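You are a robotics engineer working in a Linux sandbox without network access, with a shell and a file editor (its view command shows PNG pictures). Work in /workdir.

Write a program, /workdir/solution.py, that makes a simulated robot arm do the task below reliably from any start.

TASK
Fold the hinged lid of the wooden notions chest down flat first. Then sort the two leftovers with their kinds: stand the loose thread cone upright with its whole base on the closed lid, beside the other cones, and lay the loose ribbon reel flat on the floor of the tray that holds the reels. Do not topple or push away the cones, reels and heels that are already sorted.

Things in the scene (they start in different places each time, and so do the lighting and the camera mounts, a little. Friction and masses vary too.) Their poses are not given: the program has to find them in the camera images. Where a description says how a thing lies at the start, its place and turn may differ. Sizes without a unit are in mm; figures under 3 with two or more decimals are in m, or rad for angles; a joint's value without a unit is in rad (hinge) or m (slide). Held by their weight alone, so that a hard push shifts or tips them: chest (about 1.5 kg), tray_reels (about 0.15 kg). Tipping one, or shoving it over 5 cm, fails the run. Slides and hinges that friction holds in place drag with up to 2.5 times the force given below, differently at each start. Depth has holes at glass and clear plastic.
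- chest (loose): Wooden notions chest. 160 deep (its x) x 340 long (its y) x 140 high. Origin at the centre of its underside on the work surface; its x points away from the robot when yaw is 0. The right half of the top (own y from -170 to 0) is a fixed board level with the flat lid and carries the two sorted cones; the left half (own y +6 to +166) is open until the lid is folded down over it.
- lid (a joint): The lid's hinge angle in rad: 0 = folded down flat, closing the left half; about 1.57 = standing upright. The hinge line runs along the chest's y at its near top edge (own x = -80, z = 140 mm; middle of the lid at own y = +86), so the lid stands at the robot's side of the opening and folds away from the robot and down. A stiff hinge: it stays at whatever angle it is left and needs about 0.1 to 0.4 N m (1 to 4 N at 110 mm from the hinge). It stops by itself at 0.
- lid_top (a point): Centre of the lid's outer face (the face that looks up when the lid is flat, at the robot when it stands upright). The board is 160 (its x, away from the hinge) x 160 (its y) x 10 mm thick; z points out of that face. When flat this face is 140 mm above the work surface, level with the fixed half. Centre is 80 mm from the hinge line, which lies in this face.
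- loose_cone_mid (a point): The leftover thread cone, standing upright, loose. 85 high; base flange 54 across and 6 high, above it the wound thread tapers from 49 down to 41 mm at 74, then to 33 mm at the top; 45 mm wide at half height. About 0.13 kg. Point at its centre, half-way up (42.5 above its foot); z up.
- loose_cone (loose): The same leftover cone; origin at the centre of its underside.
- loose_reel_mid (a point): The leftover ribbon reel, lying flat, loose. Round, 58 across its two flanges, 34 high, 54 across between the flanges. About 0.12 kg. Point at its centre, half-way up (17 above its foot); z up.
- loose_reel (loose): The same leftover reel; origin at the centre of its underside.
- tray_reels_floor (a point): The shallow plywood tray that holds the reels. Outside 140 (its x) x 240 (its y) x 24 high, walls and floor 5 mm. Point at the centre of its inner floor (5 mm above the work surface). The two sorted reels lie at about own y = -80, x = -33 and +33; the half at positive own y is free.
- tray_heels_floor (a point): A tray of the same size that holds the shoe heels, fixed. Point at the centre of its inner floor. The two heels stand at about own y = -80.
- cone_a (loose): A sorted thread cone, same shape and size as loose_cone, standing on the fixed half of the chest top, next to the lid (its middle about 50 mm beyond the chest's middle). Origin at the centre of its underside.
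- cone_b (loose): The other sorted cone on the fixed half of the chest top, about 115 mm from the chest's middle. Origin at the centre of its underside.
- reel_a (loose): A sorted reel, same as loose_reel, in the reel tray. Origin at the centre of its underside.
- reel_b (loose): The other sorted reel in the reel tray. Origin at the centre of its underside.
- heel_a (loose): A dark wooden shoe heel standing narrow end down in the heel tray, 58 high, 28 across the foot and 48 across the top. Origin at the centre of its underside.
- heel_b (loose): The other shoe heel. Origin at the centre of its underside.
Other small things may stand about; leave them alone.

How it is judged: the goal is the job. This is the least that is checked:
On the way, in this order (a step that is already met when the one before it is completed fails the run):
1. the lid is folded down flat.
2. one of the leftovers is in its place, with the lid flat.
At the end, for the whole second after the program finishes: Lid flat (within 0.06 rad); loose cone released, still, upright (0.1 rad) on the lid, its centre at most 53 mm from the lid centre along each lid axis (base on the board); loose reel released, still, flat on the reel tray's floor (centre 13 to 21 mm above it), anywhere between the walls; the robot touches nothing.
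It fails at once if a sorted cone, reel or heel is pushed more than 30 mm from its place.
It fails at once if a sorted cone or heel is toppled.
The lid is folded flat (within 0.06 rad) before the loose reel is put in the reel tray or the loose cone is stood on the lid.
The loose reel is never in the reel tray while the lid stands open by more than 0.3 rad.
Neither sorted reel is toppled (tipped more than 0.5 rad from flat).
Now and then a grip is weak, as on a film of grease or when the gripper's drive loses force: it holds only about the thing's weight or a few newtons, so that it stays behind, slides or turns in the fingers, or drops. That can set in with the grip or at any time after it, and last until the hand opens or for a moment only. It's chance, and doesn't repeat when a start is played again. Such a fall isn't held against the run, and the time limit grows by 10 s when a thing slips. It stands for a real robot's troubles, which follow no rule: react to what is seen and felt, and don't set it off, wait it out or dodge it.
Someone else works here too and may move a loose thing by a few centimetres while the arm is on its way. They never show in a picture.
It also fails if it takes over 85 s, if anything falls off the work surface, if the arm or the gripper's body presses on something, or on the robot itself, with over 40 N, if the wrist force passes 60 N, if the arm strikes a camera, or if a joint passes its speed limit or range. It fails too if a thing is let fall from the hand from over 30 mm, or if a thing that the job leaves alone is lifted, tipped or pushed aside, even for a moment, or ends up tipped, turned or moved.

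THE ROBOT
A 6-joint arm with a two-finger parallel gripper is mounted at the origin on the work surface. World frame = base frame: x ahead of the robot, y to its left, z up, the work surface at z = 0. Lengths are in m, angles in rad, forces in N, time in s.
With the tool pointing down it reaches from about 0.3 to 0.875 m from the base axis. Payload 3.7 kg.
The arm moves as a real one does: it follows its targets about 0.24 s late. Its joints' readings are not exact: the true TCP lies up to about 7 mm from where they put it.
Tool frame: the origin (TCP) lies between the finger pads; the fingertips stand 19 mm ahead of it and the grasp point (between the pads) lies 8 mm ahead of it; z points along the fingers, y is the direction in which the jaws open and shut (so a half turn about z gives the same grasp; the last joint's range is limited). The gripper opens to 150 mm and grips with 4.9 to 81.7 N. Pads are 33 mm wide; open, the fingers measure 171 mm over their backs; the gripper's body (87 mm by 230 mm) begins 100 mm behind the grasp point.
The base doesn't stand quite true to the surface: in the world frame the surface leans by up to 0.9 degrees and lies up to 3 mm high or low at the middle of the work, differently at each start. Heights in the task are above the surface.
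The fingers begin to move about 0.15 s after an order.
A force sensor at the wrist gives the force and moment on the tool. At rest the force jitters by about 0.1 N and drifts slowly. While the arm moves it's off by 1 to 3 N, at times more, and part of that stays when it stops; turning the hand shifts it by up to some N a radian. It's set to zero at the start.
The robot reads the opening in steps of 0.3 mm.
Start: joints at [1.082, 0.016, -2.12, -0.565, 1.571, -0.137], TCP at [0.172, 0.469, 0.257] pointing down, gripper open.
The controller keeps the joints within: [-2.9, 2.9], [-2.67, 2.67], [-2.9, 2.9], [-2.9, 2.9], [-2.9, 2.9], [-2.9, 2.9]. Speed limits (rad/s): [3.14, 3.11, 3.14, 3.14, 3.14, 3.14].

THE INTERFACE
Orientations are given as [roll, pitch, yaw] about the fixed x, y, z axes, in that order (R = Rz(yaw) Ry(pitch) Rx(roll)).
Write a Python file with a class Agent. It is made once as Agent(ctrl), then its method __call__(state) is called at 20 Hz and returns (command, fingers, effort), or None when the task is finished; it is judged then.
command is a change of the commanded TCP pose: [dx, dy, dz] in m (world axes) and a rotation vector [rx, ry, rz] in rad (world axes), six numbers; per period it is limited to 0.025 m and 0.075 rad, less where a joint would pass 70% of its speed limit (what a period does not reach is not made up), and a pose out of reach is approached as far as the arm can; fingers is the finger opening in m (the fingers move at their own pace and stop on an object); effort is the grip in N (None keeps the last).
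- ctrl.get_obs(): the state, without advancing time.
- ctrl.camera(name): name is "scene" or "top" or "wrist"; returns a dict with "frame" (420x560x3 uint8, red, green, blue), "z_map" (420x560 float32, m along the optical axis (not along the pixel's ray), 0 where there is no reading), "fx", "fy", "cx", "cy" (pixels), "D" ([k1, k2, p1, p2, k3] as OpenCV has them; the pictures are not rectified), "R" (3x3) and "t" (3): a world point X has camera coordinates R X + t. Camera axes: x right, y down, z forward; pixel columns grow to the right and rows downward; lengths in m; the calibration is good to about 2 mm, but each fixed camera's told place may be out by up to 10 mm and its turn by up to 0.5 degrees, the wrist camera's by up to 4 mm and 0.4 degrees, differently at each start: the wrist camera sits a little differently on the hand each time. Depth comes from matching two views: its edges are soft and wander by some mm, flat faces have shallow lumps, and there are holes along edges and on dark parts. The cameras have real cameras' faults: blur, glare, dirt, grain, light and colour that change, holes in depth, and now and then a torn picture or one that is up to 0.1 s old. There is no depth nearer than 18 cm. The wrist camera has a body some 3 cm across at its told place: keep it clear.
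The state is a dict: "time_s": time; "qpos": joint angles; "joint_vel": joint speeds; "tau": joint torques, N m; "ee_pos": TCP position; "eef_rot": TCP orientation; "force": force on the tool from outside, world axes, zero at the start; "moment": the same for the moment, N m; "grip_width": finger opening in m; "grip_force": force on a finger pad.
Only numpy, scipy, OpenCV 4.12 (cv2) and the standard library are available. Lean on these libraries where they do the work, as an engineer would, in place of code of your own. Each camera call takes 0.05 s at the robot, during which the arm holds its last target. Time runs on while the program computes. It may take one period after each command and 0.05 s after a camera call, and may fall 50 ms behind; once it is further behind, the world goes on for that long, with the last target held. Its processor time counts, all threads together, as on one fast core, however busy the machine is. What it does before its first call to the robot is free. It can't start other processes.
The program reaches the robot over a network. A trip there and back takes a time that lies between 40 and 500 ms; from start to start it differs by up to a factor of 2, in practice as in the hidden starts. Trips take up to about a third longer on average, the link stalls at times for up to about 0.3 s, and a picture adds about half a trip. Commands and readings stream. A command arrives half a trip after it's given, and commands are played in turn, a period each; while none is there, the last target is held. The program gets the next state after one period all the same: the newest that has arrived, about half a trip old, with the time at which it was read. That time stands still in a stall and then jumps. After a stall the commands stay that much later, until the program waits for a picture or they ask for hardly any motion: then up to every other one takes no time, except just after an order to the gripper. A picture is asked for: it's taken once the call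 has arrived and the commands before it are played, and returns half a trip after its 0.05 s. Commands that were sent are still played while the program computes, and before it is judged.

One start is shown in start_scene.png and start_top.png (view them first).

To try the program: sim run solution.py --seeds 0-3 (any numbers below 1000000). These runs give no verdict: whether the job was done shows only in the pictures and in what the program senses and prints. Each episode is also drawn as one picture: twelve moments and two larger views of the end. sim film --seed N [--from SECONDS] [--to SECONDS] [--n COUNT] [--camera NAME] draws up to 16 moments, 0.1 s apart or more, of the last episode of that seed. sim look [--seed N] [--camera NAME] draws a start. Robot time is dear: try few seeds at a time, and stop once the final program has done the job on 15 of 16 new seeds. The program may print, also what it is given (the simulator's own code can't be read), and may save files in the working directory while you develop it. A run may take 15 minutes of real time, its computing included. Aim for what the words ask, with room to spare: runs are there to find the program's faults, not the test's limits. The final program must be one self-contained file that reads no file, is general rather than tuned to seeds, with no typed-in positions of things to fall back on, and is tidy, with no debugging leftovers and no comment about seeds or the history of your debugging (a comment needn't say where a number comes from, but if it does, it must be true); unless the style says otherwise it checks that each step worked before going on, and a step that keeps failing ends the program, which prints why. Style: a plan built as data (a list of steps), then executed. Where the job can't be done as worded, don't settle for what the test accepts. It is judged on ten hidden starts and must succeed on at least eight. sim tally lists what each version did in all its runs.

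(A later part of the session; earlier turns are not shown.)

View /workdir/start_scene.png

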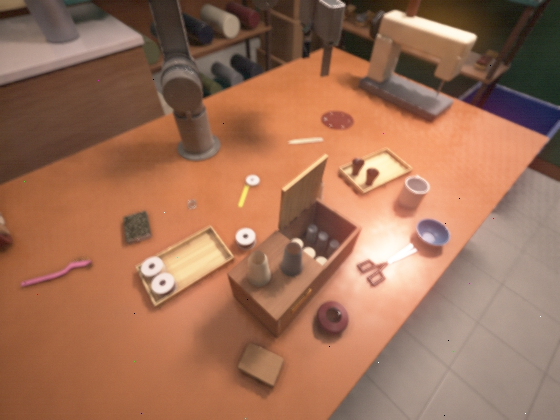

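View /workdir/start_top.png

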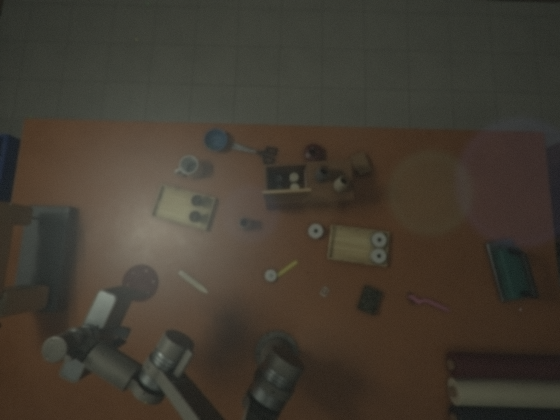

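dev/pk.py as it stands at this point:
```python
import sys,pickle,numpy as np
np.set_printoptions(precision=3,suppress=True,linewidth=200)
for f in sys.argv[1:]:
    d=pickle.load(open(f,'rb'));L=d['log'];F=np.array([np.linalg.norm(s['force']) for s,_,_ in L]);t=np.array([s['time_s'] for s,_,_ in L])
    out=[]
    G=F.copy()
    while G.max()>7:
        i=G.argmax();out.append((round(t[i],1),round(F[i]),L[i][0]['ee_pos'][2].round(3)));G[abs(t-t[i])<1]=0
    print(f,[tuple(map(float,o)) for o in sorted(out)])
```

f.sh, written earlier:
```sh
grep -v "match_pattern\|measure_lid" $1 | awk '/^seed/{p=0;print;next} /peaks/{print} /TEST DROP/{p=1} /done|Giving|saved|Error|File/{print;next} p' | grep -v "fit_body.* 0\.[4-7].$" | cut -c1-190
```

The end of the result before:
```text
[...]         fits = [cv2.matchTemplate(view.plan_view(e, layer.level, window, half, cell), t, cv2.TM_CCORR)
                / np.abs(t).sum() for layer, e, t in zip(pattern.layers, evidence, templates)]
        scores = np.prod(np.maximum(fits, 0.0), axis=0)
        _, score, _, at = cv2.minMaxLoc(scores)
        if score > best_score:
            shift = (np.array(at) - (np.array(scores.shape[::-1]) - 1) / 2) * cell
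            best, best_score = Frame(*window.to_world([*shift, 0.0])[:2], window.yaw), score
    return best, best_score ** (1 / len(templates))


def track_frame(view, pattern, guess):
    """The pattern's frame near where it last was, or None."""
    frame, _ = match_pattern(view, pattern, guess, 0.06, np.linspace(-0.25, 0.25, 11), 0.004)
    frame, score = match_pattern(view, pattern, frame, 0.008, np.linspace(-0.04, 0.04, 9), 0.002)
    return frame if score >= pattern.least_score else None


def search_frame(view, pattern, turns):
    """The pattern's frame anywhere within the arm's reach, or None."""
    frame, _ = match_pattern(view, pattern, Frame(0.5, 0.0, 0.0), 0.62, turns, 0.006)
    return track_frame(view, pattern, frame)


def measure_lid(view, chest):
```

```bash
cd /workdir; sim run dev/drop.py --seeds 12-13 > dev/o5.txt; sh dev/f.sh dev/o5.txt | grep -v "fit_body"; python3 dev/pk.py $(grep saved dev/o5.txt | awk '{print $2}')
```

```text
seed 12: ran (56.38 s, 1.98 s of it while the program computed)
  peaks (forces smoothed over 0.04 s; joint_speed as a share of its limit): {'wrist_N': 19.81, 'joint_speed': 0.4}
     24.3 TEST DROP at [0.5045 0.0263 0.1216]
     25.5 observe_hold [-0.0001  0.0001  0.0173] [ 0.  0. -1.] w=0.0006 f=0.0
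    25.5 s: 'carry the cone' failed: the cone dropped from the hand
     25.5 == approach the cone
     25.7 choose_grasp [0.4987 0.0302 0.0591] x=[ 0.8176 -0.5758  0.    ] z=[-0. -0. -1.] 0.129
     27.2 == grip the cone
     30.7 observe_hold [0.0005 0.0002 0.0176] [ 0.  0. -1.] w=0.0432 f=21.9
     30.7 == carry the cone
     30.7 choose_release [0.6704 0.208  0.2001] x=[0.9075 0.4201 0.    ] z=[ 0. -0. -1.]
     34.1 observe_hold [0.0004 0.0001 0.0192] [ 0.  0. -1.] w=0.0432 f=21.9
     34.1 choose_release [0.6694 0.2039 0.2017] x=[0.9075 0.4201 0.    ] z=[ 0. -0. -1.]
     34.1 == set the cone down
     37.4 touch_down at [0.67   0.2045 0.1993] F=[-1.4682  0.5056  4.2709]
     39.2 == approach the reel
     39.2 choose_grasp [ 0.5043 -0.0849  0.0296] x=[0.5758 0.8176 0.    ] z=[ 0. -0. -1.] 0.132
     42.1 == grip the reel
     45.2 observe_hold [-0.001  -0.0001  0.0136] [ 0.  0. -1.] w=0.0569 f=22.0
     45.2 == carry the reel
     45.2 choose_release [ 0.5213 -0.3919  0.0356] x=[ 0.9853  0.171  -0.    ] z=[ 0. -0. -1.]
     48.0 observe_hold [-0.001   0.0001  0.0137] [ 0.  0. -1.] w=0.0569 f=22.0
     48.0 choose_release [ 0.5195 -0.3957  0.0357] x=[0.9853 0.171  0.    ] z=[ 0. -0. -1.]
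     48.0 == set the reel down
     50.8 touch_down at [ 0.5199 -0.3954  0.0362] F=[-2.0223  2.2592  5.5968]
     52.2 == stand clear
    54.9 s: done: lid at 0.000 rad; cone 13 mm from the lid's centre; reel's centre 17 mm above the tray's floor.
    saved /workdir/dev/data/r1887454.pkl
seed 13: ran (64.28 s, 3.03 s of it while the program computed)
  peaks (forces smoothed over 0.04 s; joint_speed as a share of its limit): {'wrist_N': 13.66, 'joint_speed': 0.45}; upsets: ['loose_cone was moved 32 mm at 13.4 s']
     27.7 TEST DROP at [ 0.4276 -0.0819  0.235 ]
     29.0 observe_hold [-0.0006  0.0001  0.0174] [ 0.  0. -1.] w=0.0006 f=0.0
    29.0 s: 'carry the cone' failed: the cone dropped from the hand
     29.0 == approach the cone
     31.1 choose_grasp [0.4325 0.0326 0.058 ] x=[ 0.8345 -0.551   0.    ] z=[-0. -0. -1.] 0.129
     33.0 == grip the cone
     36.8 observe_hold [0.0001 0.     0.0171] [ 0.  0. -1.] w=0.0435 f=21.9
     36.8 == carry the cone
     36.8 choose_release [0.6491 0.051  0.1996] x=[0.9797 0.2004 0.    ] z=[ 0. -0. -1.]
     39.8 observe_hold [0.0001 0.     0.0179] [ 0.  0. -1.] w=0.0435 f=21.9
     39.8 choose_release [0.6518 0.0509 0.2004] x=[ 0.9797  0.2004 -0.    ] z=[ 0. -0. -1.]
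     39.8 == set the cone down
     42.8 touch_down at [0.6525 0.0513 0.2002] F=[-0.7957  0.878   4.1525]
     44.6 == approach the reel
     44.6 choose_grasp [0.4065 0.1334 0.0295] x=[ 0.9976 -0.0699  0.    ] z=[-0. -0. -1.] 0.132
     46.9 == grip the reel
     50.2 observe_hold [-0.0006 -0.0006  0.0133] [ 0.  0. -1.] w=0.0569 f=22.0
     50.2 == carry the reel
     50.2 choose_release [ 0.5776 -0.3407  0.0353] x=[ 0.9455 -0.3257 -0.    ] z=[-0. -0. -1.]
     55.2 observe_hold [-0.0005 -0.0002  0.0133] [ 0.  0. -1.] w=0.0569 f=22.0
     55.2 choose_release [ 0.5757 -0.3402  0.0353] x=[ 0.9455 -0.3257  0.    ] z=[-0. -0. -1.]
     55.2 == set the reel down
     57.9 touch_down at [ 0.5761 -0.3399  0.0359] F=[-0.3237  1.5458  4.499 ]
     59.4 == stand clear
    62.7 s: done: lid at 0.000 rad; cone 13 mm from the lid's centre; reel's centre 16 mm above the tray's floor.
    saved /workdir/dev/data/r1887905.pkl
seed 12 drawn, picture: /workdir/pics/film_27_12.png
seed 13 drawn, picture: /workdir/pics/film_27_13.png
/workdir/dev/data/r1887454.pkl [(7.2, 8.0, 0.296), (11.0, 20.0, 0.157), (37.5, 7.0, 0.2), (50.9, 10.0, 0.04)]
/workdir/dev/data/r1887905.pkl [(10.5, 14.0, 0.156), (43.0, 8.0, 0.198), (58.1, 10.0, 0.033)]
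```

```bash
cd /workdir; awk '/^seed/{p=1} /TEST DROP/{p=0} p' dev/o5.txt | cut -c1-170
```

```text
seed 12: ran (56.38 s, 1.98 s of it while the program computed)
  peaks (forces smoothed over 0.04 s; joint_speed as a share of its limit): {'wrist_N': 19.81, 'joint_speed': 0.4}
  printed:
      0.0 == calibrate the wrist camera
      0.0 == find the chest
      0.0 match_pattern chest 0.667 0.140 -0.10 0.51
      0.0 == survey the work surface
      3.1 match_pattern chest 0.663 0.140 -0.09 0.47
      3.1 measure_lid 1.552139610305582
      3.1 match_pattern reel tray 0.520 -0.424 -0.01 0.88
      3.1 fit_body cone n=343 [0.5045 0.0274 0.0418] [ 0.0074 -0.0158  0.9998] 0.84
      3.1 fit_body reel n=671 [ 0.5043 -0.0849  0.0166] [ 0.0131 -0.0226  0.9997] 0.97
      3.1 fit_body reel n=1677 [ 0.7443 -0.3631  0.0129] [ 0.0002 -0.0062  1.    ] 0.51
      3.1 == fold the lid flat
      5.2 match_pattern chest 0.665 0.140 -0.09 0.48
      5.2 measure_lid 1.5295815399435977
     10.9 touch_down at [0.6923 0.2045 0.1564] F=[-4.8505 -2.4306 12.3353]
     12.9 match_pattern chest 0.664 0.134 -0.09 0.77
     12.9 measure_lid -0.0016875451771022826
     12.9 == approach the cone
     12.9 choose_grasp [0.5045 0.0274 0.0588] x=[ 0.996  -0.0899  0.    ] z=[-0. -0. -1.] 0.098
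     14.9 fit_body cone n=1678 [0.5047 0.0249 0.0411] [-0.0068 -0.0093  0.9999] 0.93
     14.9 == grip the cone
     16.6 fit_body cone n=3357 [0.5047 0.0241 0.0418] [-0.0052  0.0039  1.    ] 0.96
     18.1 fit_body cone n=2895 [0.5043 0.0254 0.0392] [-0.0028  0.002   1.    ] 0.95
     18.1 observe_hold [-0.0011  0.0001  0.0334] [ 0.  0. -1.] w=0.0414 f=22.0
     18.5 touch_down at [0.5047 0.0249 0.0731] F=[0.325  0.8311 0.7815]
    19.7 s: 'grip the cone' failed: the grip on the cone did not hold
     19.7 == approach the cone
     20.2 fit_body cone n=1727 [0.5041 0.026  0.0416] [-0.0051  0.0024  1.    ] 0.95
     20.2 choose_grasp [0.5041 0.026  0.0586] x=[ 0.996  -0.0899  0.    ] z=[-0. -0. -1.] 0.098
     20.6 fit_body cone n=1732 [0.5042 0.0258 0.0416] [-0.0051 -0.0034  1.    ] 0.94
     20.6 == grip the cone
     22.1 fit_body cone n=3398 [0.5042 0.0252 0.0421] [-0.0059 -0.0032  1.    ] 0.96
     23.6 fit_body cone n=3194 [0.5047 0.0263 0.0554] [-0.0102 -0.0008  0.9999] 0.96
     23.6 observe_hold [-0.0001  0.0001  0.0173] [ 0.  0. -1.] w=0.0432 f=21.9
     23.6 == carry the cone
     23.6 choose_release [0.6709 0.2082 0.1998] x=[0.7678 0.6407 0.    ] z=[ 0. -0. -1.]
seed 13: ran (64.28 s, 3.03 s of it while the program computed)
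  peaks (forces smoothed over 0.04 s; joint_speed as a share of its limit): {'wrist_N': 13.66, 'joint_speed': 0.45}; upsets: ['loose_cone was moved 32 mm at 13.4 s']
  printed:
      0.0 == calibrate the wrist camera
      0.0 == find the chest
      0.0 match_pattern chest 0.655 -0.014 -0.07 0.52
      0.0 == survey the work surface
      3.2 match_pattern chest 0.645 -0.017 -0.05 0.52
      3.2 measure_lid 1.470734551974074
      3.2 match_pattern reel tray 0.576 -0.372 -0.04 0.87
      3.2 fit_body cone n=350 [ 0.4456 -0.0688  0.0419] [ 0.0208 -0.0297  0.9993] 0.88
      3.2 fit_body reel n=657 [0.4065 0.1334 0.0165] [-0.0073  0.0249  0.9997] 0.99
      3.2 == fold the lid flat
      5.0 match_pattern chest 0.647 -0.017 -0.07 0.51
      5.0 measure_lid 1.505923173836867
     10.4 touch_down at [0.6733 0.0479 0.1586] F=[-4.9402  1.3254  9.2605]
     12.4 match_pattern chest 0.647 -0.023 -0.06 0.80
     12.4 measure_lid -0.0013646522241423475
     12.4 == approach the cone
     12.4 choose_grasp [ 0.4456 -0.0688  0.0589] x=[ 0.9982 -0.06    0.    ] z=[-0. -0. -1.] 0.129
     14.5 fit_body cone n=2038 [ 0.4267 -0.0962  0.0415] [ 0.0088 -0.0172  0.9998] 0.96
     14.5 choose_grasp [ 0.4267 -0.0962  0.0585] x=[ 0.9982 -0.06    0.    ] z=[-0. -0. -1.] 0.129
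     15.5 fit_body cone n=1656 [ 0.4267 -0.0962  0.0419] [ 0.0075 -0.0046  1.    ] 0.90
     15.5 == grip the cone
     17.4 fit_body cone n=3465 [ 0.4265 -0.0961  0.0427] [ 0.0053 -0.0074  1.    ] 0.94
     19.3 fit_body cone n=2882 [ 0.4262 -0.096   0.0416] [ 0.0089 -0.0087  0.9999] 0.95
     19.3 observe_hold [-0.0012  0.0001  0.032 ] [ 0.  0. -1.] w=0.0423 f=2.9
     19.8 touch_down at [ 0.4267 -0.0962  0.0737] F=[0.9422 0.5185 0.1263]
    21.1 s: 'grip the cone' failed: the grip on the cone did not hold
     21.1 == approach the cone
     22.1 fit_body cone n=1678 [ 0.4264 -0.0956  0.0418] [ 0.0146 -0.009   0.9999] 0.93
     22.1 choose_grasp [ 0.4264 -0.0956  0.0588] x=[ 0.9982 -0.06    0.    ] z=[-0. -0. -1.] 0.129
     22.3 fit_body cone n=1665 [ 0.4264 -0.0958  0.042 ] [ 0.0102 -0.0025  0.9999] 0.91
     22.3 == grip the cone
     24.3 fit_body cone n=3433 [ 0.4262 -0.0957  0.0426] [ 0.0061 -0.0047  1.    ] 0.96
     26.1 fit_body cone n=3187 [ 0.4264 -0.0954  0.0565] [ 0.0021 -0.0174  0.9998] 0.95
     26.1 observe_hold [-0.0006  0.0001  0.0174] [ 0.  0. -1.] w=0.0435 f=21.9
     26.1 == carry the cone
     26.1 choose_release [0.6514 0.0514 0.1999] x=[0.551  0.8345 0.    ] z=[ 0. -0. -1.]
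seed 12 drawn, picture: /workdir/pics/film_27_12.png
seed 13 drawn, picture: /workdir/pics/film_27_13.png
2 run
```

```bash
cd /workdir; md5sum solution.py; sim run solution.py --seeds 100-107
```

```text
d3e234fda76fd1c626d6a406f8f2c871  solution.py
seed 100: ran (43.28 s, 1.1 s of it while the program computed)
  peaks (forces smoothed over 0.04 s; joint_speed as a share of its limit): {'wrist_N': 11.89, 'joint_speed': 0.37}
  printed:
    41.9 s: done: lid at 0.001 rad; cone 12 mm from the lid's centre; reel's centre 17 mm above the tray's floor.
seed 101: ran (43.54 s, 1.44 s of it while the program computed)
  peaks (forces smoothed over 0.04 s; joint_speed as a share of its limit): {'wrist_N': 19.01, 'joint_speed': 0.44}
  printed:
    42.1 s: done: lid at 0.001 rad; cone 13 mm from the lid's centre; reel's centre 17 mm above the tray's floor.
seed 102: ran (47.02 s, 1.87 s of it while the program computed)
  peaks (forces smoothed over 0.04 s; joint_speed as a share of its limit): {'wrist_N': 20.72, 'joint_speed': 0.39}; upsets: ['loose_cone was moved 26 mm at 13.8 s']
  printed:
    45.5 s: done: lid at 0.001 rad; cone 11 mm from the lid's centre; reel's centre 17 mm above the tray's floor.
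seed 103: ran (50.46 s, 1.73 s of it while the program computed)
  peaks (forces smoothed over 0.04 s; joint_speed as a share of its limit): {'wrist_N': 13.12, 'joint_speed': 0.4}; upsets: ['loose_cone was moved 18 mm at 8.7 s']
  printed:
    20.8 s: 'grip the cone' failed: the grip on the cone did not hold
    49.0 s: done: lid at -0.000 rad; cone 12 mm from the lid's centre; reel's centre 17 mm above the tray's floor.
seed 104: ran (42.8 s, 1.33 s of it while the program computed)
  peaks (forces smoothed over 0.04 s; joint_speed as a share of its limit): {'wrist_N': 15.28, 'joint_speed': 0.37}
  printed:
    41.4 s: done: lid at -0.000 rad; cone 14 mm from the lid's centre; reel's centre 17 mm above the tray's floor.
seed 105: ran (43.5 s, 1.73 s of it while the program computed)
  peaks (forces smoothed over 0.04 s; joint_speed as a share of its limit): {'wrist_N': 15.2, 'joint_speed': 0.36}; upsets: ['loose_cone was moved 29 mm at 13.6 s']
  printed:
    42.1 s: done: lid at -0.000 rad; cone 14 mm from the lid's centre; reel's centre 17 mm above the tray's floor.
seed 106: ran (44.61 s, 1.38 s of it while the program computed)
  peaks (forces smoothed over 0.04 s; joint_speed as a share of its limit): {'wrist_N': 20.01, 'joint_speed': 0.39}
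  printed:
    43.2 s: done: lid at 0.000 rad; cone 13 mm from the lid's centre; reel's centre 17 mm above the tray's floor.
seed 107: ran (43.45 s, 1.39 s of it while the program computed)
  peaks (forces smoothed over 0.04 s; joint_speed as a share of its limit): {'wrist_N': 11.63, 'joint_speed': 0.41}
  printed:
    42.1 s: done: lid at 0.000 rad; cone 12 mm from the lid's centre; reel's centre 17 mm above the tray's floor.
seed 100 drawn, picture: /workdir/pics/film_35_100.png
seed 101 drawn, picture: /workdir/pics/film_35_101.png
seed 102 drawn, picture: /workdir/pics/film_35_102.png
seed 103 drawn, picture: /workdir/pics/film_35_103.png
seed 104 drawn, picture: /workdir/pics/film_35_104.png
seed 105 drawn, picture: /workdir/pics/film_35_105.png
seed 106 drawn, picture: /workdir/pics/film_35_106.png
seed 107 drawn, picture: /workdir/pics/film_35_107.png
8 run
```

```bash
cd /workdir; sim run solution.py --seeds 108-115; cat > dev/ends.py <<'E'
import cv2,glob,sys,numpy as np
for out,seeds in (('a',range(100,108)),('b',range(108,116))):
    T=[]
    for s in seeds:
        im=cv2.imread(sorted(glob.glob(f'/workdir/pics/film_*_{s}.png'))[-1])
        t=np.hstack([cv2.resize(im[40:225,40:280],None,fx=1.35,fy=1.35,interpolation=2)[:249],cv2.resize(im[490:675,940:1180],None,fx=1.35,fy=1.35,interpolation=2)[:249],cv2.resize(im[675:1000,0:600],(460,249))]).copy()
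        cv2.putText(t,str(s),(5,20),0,.7,(255,255,255),2);T.append(t)
    cv2.imwrite(f'/workdir/pics/{out}.png',np.vstack([np.hstack(T[i:i+2]) for i in range(0,8,2)]))
E
python3 dev/ends.py
```

View /workdir/pics/a.png

View /workdir/pics/b.png

```text
seed 108: ran (47.73 s, 1.78 s of it while the program computed)
  peaks (forces smoothed over 0.04 s; joint_speed as a share of its limit): {'wrist_N': 26.27, 'joint_speed': 0.46}; upsets: ['loose_cone was moved 27 mm at 8.3 s']
  printed:
    46.3 s: done: lid at 0.001 rad; cone 12 mm from the lid's centre; reel's centre 17 mm above the tray's floor.
seed 109: ran (50.43 s, 2.67 s of it while the program computed)
  peaks (forces smoothed over 0.04 s; joint_speed as a share of its limit): {'wrist_N': 13.76, 'joint_speed': 0.36}
  printed:
    35.9 s: 'grip the reel' failed: the grip on the reel did not hold
    48.9 s: done: lid at -0.001 rad; cone 12 mm from the lid's centre; reel's centre 17 mm above the tray's floor.
seed 110: ran (43.48 s, 1.83 s of it while the program computed)
  peaks (forces smoothed over 0.04 s; joint_speed as a share of its limit): {'wrist_N': 17.17, 'joint_speed': 0.37}
  printed:
    42.1 s: done: lid at 0.000 rad; cone 12 mm from the lid's centre; reel's centre 17 mm above the tray's floor.
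seed 111: ran (43.59 s, 2.07 s of it while the program computed)
  peaks (forces smoothed over 0.04 s; joint_speed as a share of its limit): {'wrist_N': 13.02, 'joint_speed': 0.43}
  printed:
    42.2 s: done: lid at 0.000 rad; cone 11 mm from the lid's centre; reel's centre 17 mm above the tray's floor.
seed 112: ran (43.29 s, 1.5 s of it while the program computed)
  peaks (forces smoothed over 0.04 s; joint_speed as a share of its limit): {'wrist_N': 20.03, 'joint_speed': 0.41}
  printed:
    41.9 s: done: lid at 0.000 rad; cone 13 mm from the lid's centre; reel's centre 17 mm above the tray's floor.
seed 113: ran (42.23 s, 1.36 s of it while the program computed)
  peaks (forces smoothed over 0.04 s; joint_speed as a share of its limit): {'wrist_N': 12.42, 'joint_speed': 0.4}
  printed:
    40.8 s: done: lid at 0.000 rad; cone 13 mm from the lid's centre; reel's centre 17 mm above the tray's floor.
seed 114: ran (40.76 s, 1.33 s of it while the program computed)
  peaks (forces smoothed over 0.04 s; joint_speed as a share of its limit): {'wrist_N': 13.26, 'joint_speed': 0.36}
  printed:
    39.4 s: done: lid at -0.000 rad; cone 14 mm from the lid's centre; reel's centre 17 mm above the tray's floor.
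seed 115: ran (45.17 s, 2.23 s of it while the program computed)
  peaks (forces smoothed over 0.04 s; joint_speed as a share of its limit): {'wrist_N': 20.39, 'joint_speed': 0.41}
  printed:
    43.8 s: done: lid at 0.001 rad; cone 13 mm from the lid's centre; reel's centre 17 mm above the tray's floor.
seed 108 drawn, picture: /workdir/pics/film_43_108.png
seed 109 drawn, picture: /workdir/pics/film_43_109.png
seed 110 drawn, picture: /workdir/pics/film_43_110.png
seed 111 drawn, picture: /workdir/pics/film_43_111.png
seed 112 drawn, picture: /workdir/pics/film_43_112.png
seed 113 drawn, picture: /workdir/pics/film_43_113.png
seed 114 drawn, picture: /workdir/pics/film_43_114.png
seed 115 drawn, picture: /workdir/pics/film_43_115.png
8 run
```

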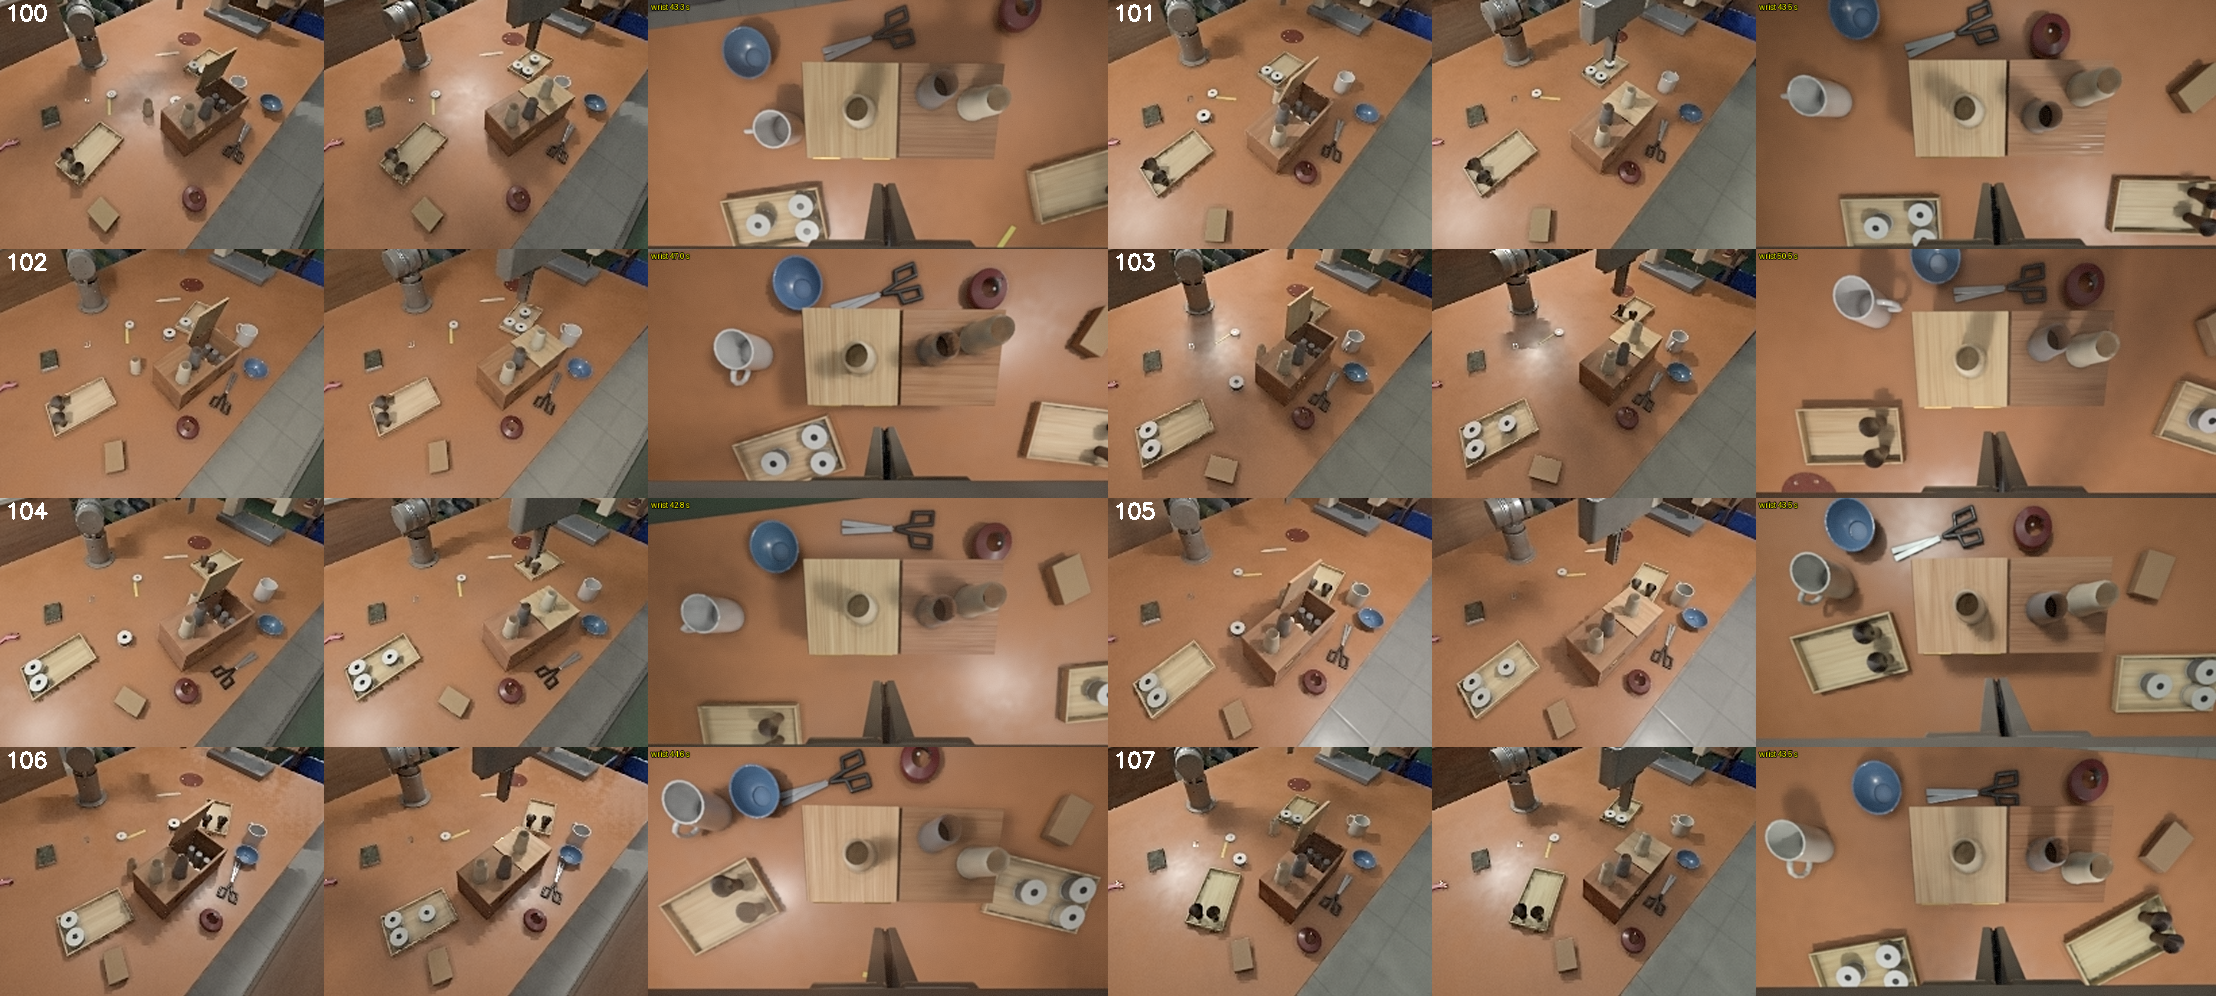

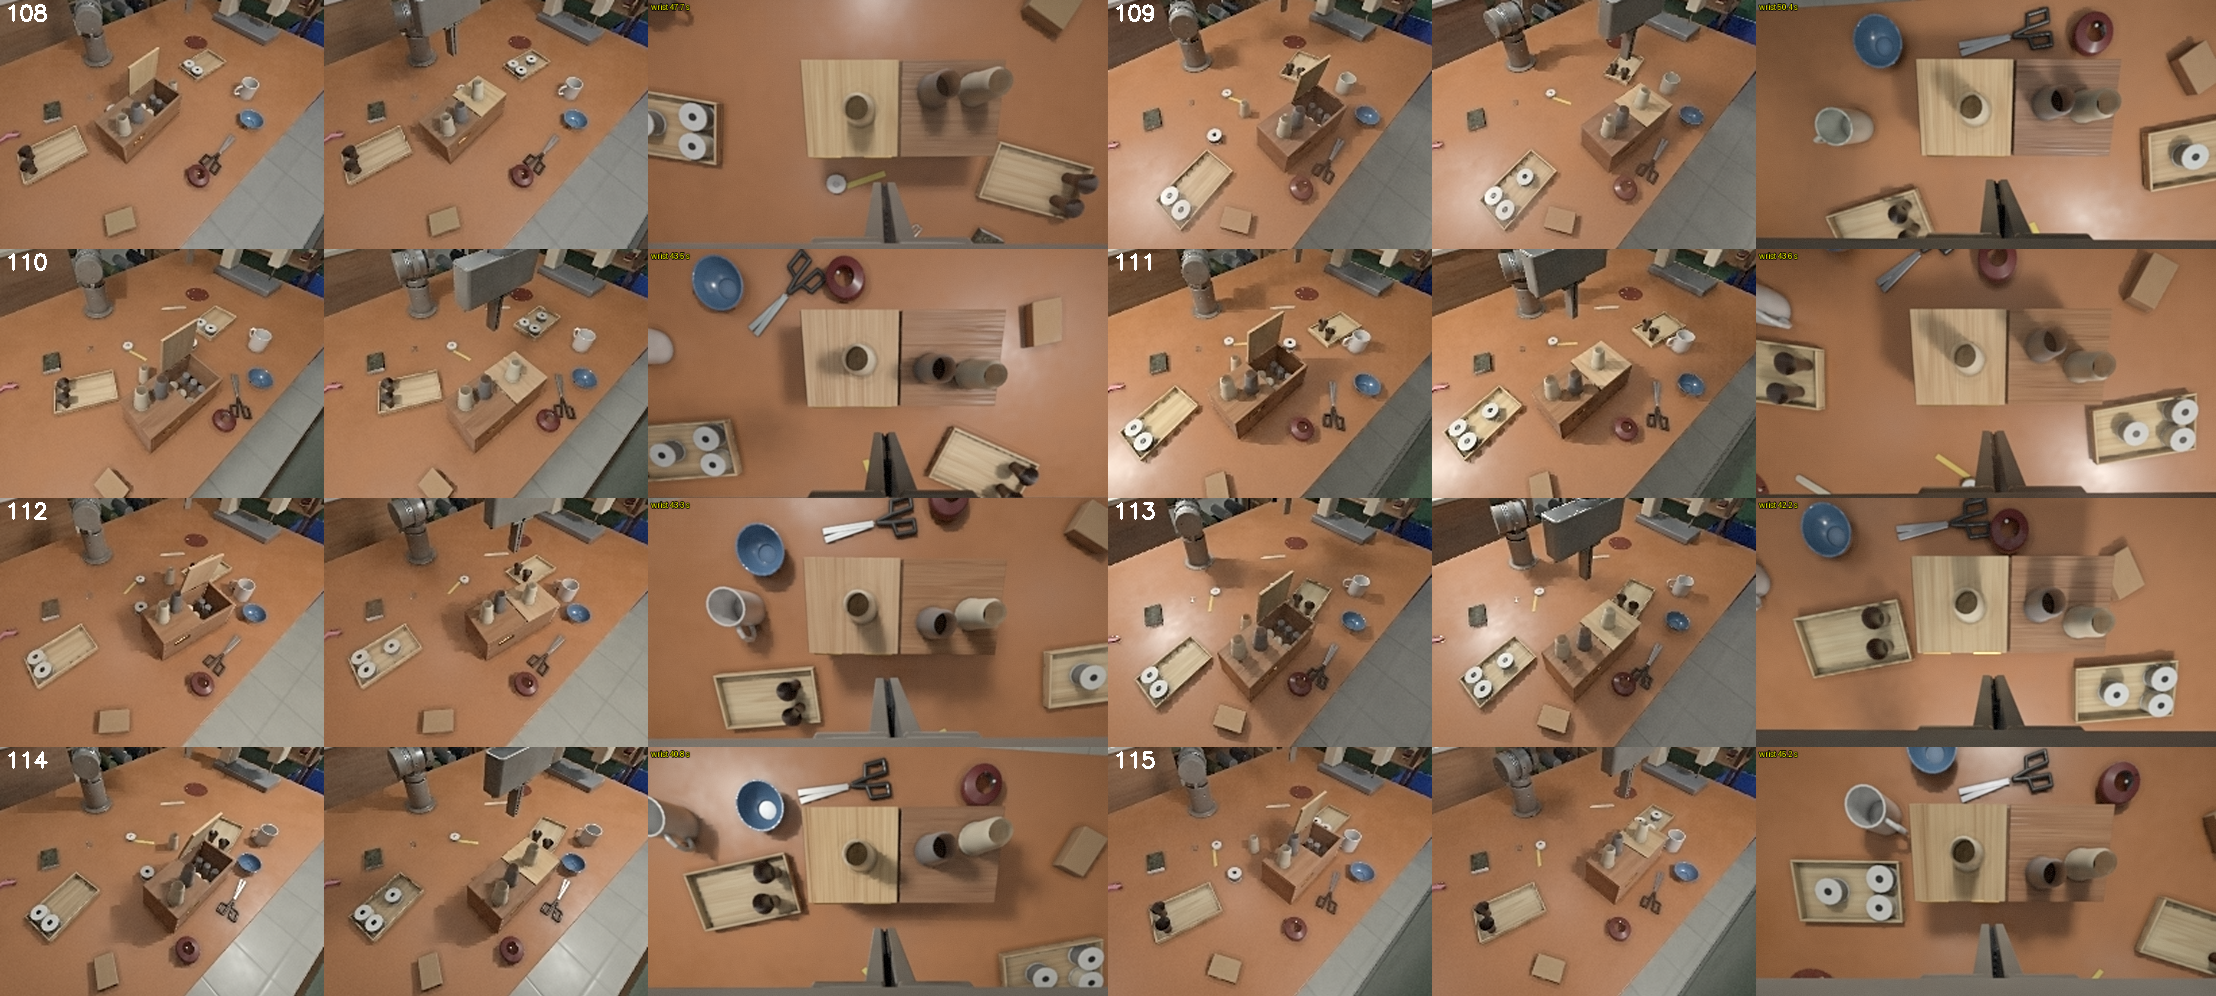

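```bash
cd /workdir; sim film --seed 108 --camera top --n 6; sim tally; md5sum solution.py; python3 - <<'E'
import ast,re
s=open('/workdir/solution.py').read();t=ast.parse(s)
names={n.name for n in ast.walk(t) if isinstance(n,(ast.FunctionDef,ast.ClassDef))}|{x.id for n in t.body if isinstance(n,ast.Assign) for tg in n.targets for x in ast.walk(tg) if isinstance(x,ast.Name)}
print('unused:',[n for n in names if len(re.findall(r'\b'+n+r'\b',s))<2])
print(re.findall(r'(?i).*(?:seed|debug|open\(|pickle).*',s))
E
```

```text
picture: /workdir/pics/part_1_108.png
version 1, dev/cap0.py: 1 runs, on seeds 0; peak wrist force 0 N, highest fall 0 mm, largest shift of a thing to be left alone 0 mm
version 2, dev/cap1.py: 4 runs, on seeds 1-4; peak wrist force 2 N, highest fall 0 mm, largest shift of a thing to be left alone 0 mm
version 3, dev/w.py: 9 runs, on seeds 1-8; peak wrist force 26 N, highest fall 0 mm, largest shift of a thing to be left alone 1 mm
version 4, dev/drop.py: 5 runs, on seeds 4-7; peak wrist force 15 N, highest fall 146 mm, largest shift of a thing to be left alone 0 mm
version 5, dev/dropr.py: 2 runs, on seeds 9-10; peak wrist force 19 N, highest fall 104 mm, largest shift of a thing to be left alone 0 mm
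version 6, dev/drop.py: 2 runs, on seeds 6-7; peak wrist force 18 N, highest fall 153 mm, largest shift of a thing to be left alone 0 mm
version 7, dev/dropr.py: 2 runs, on seeds 10-11; peak wrist force 17 N, highest fall 46 mm, largest shift of a thing to be left alone 0 mm
version 8, dev/drop.py: 2 runs, on seeds 12-13; peak wrist force 20 N, highest fall 142 mm, largest shift of a thing to be left alone 0 mm
version 9, solution.py as it stands: 16 runs, on seeds 100-115; peak wrist force 26 N, highest fall 0 mm, largest shift of a thing to be left alone 0 mm
d3e234fda76fd1c626d6a406f8f2c871  solution.py
unused: ['Agent', '__call__']
[]
```

View /workdir/pics/part_1_108.png

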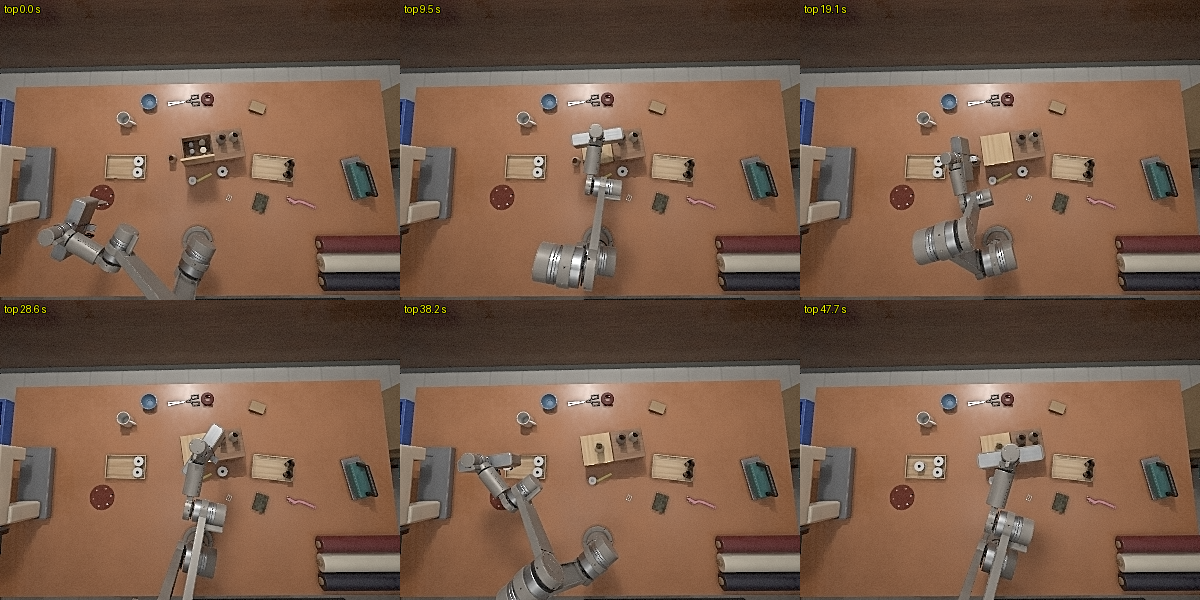

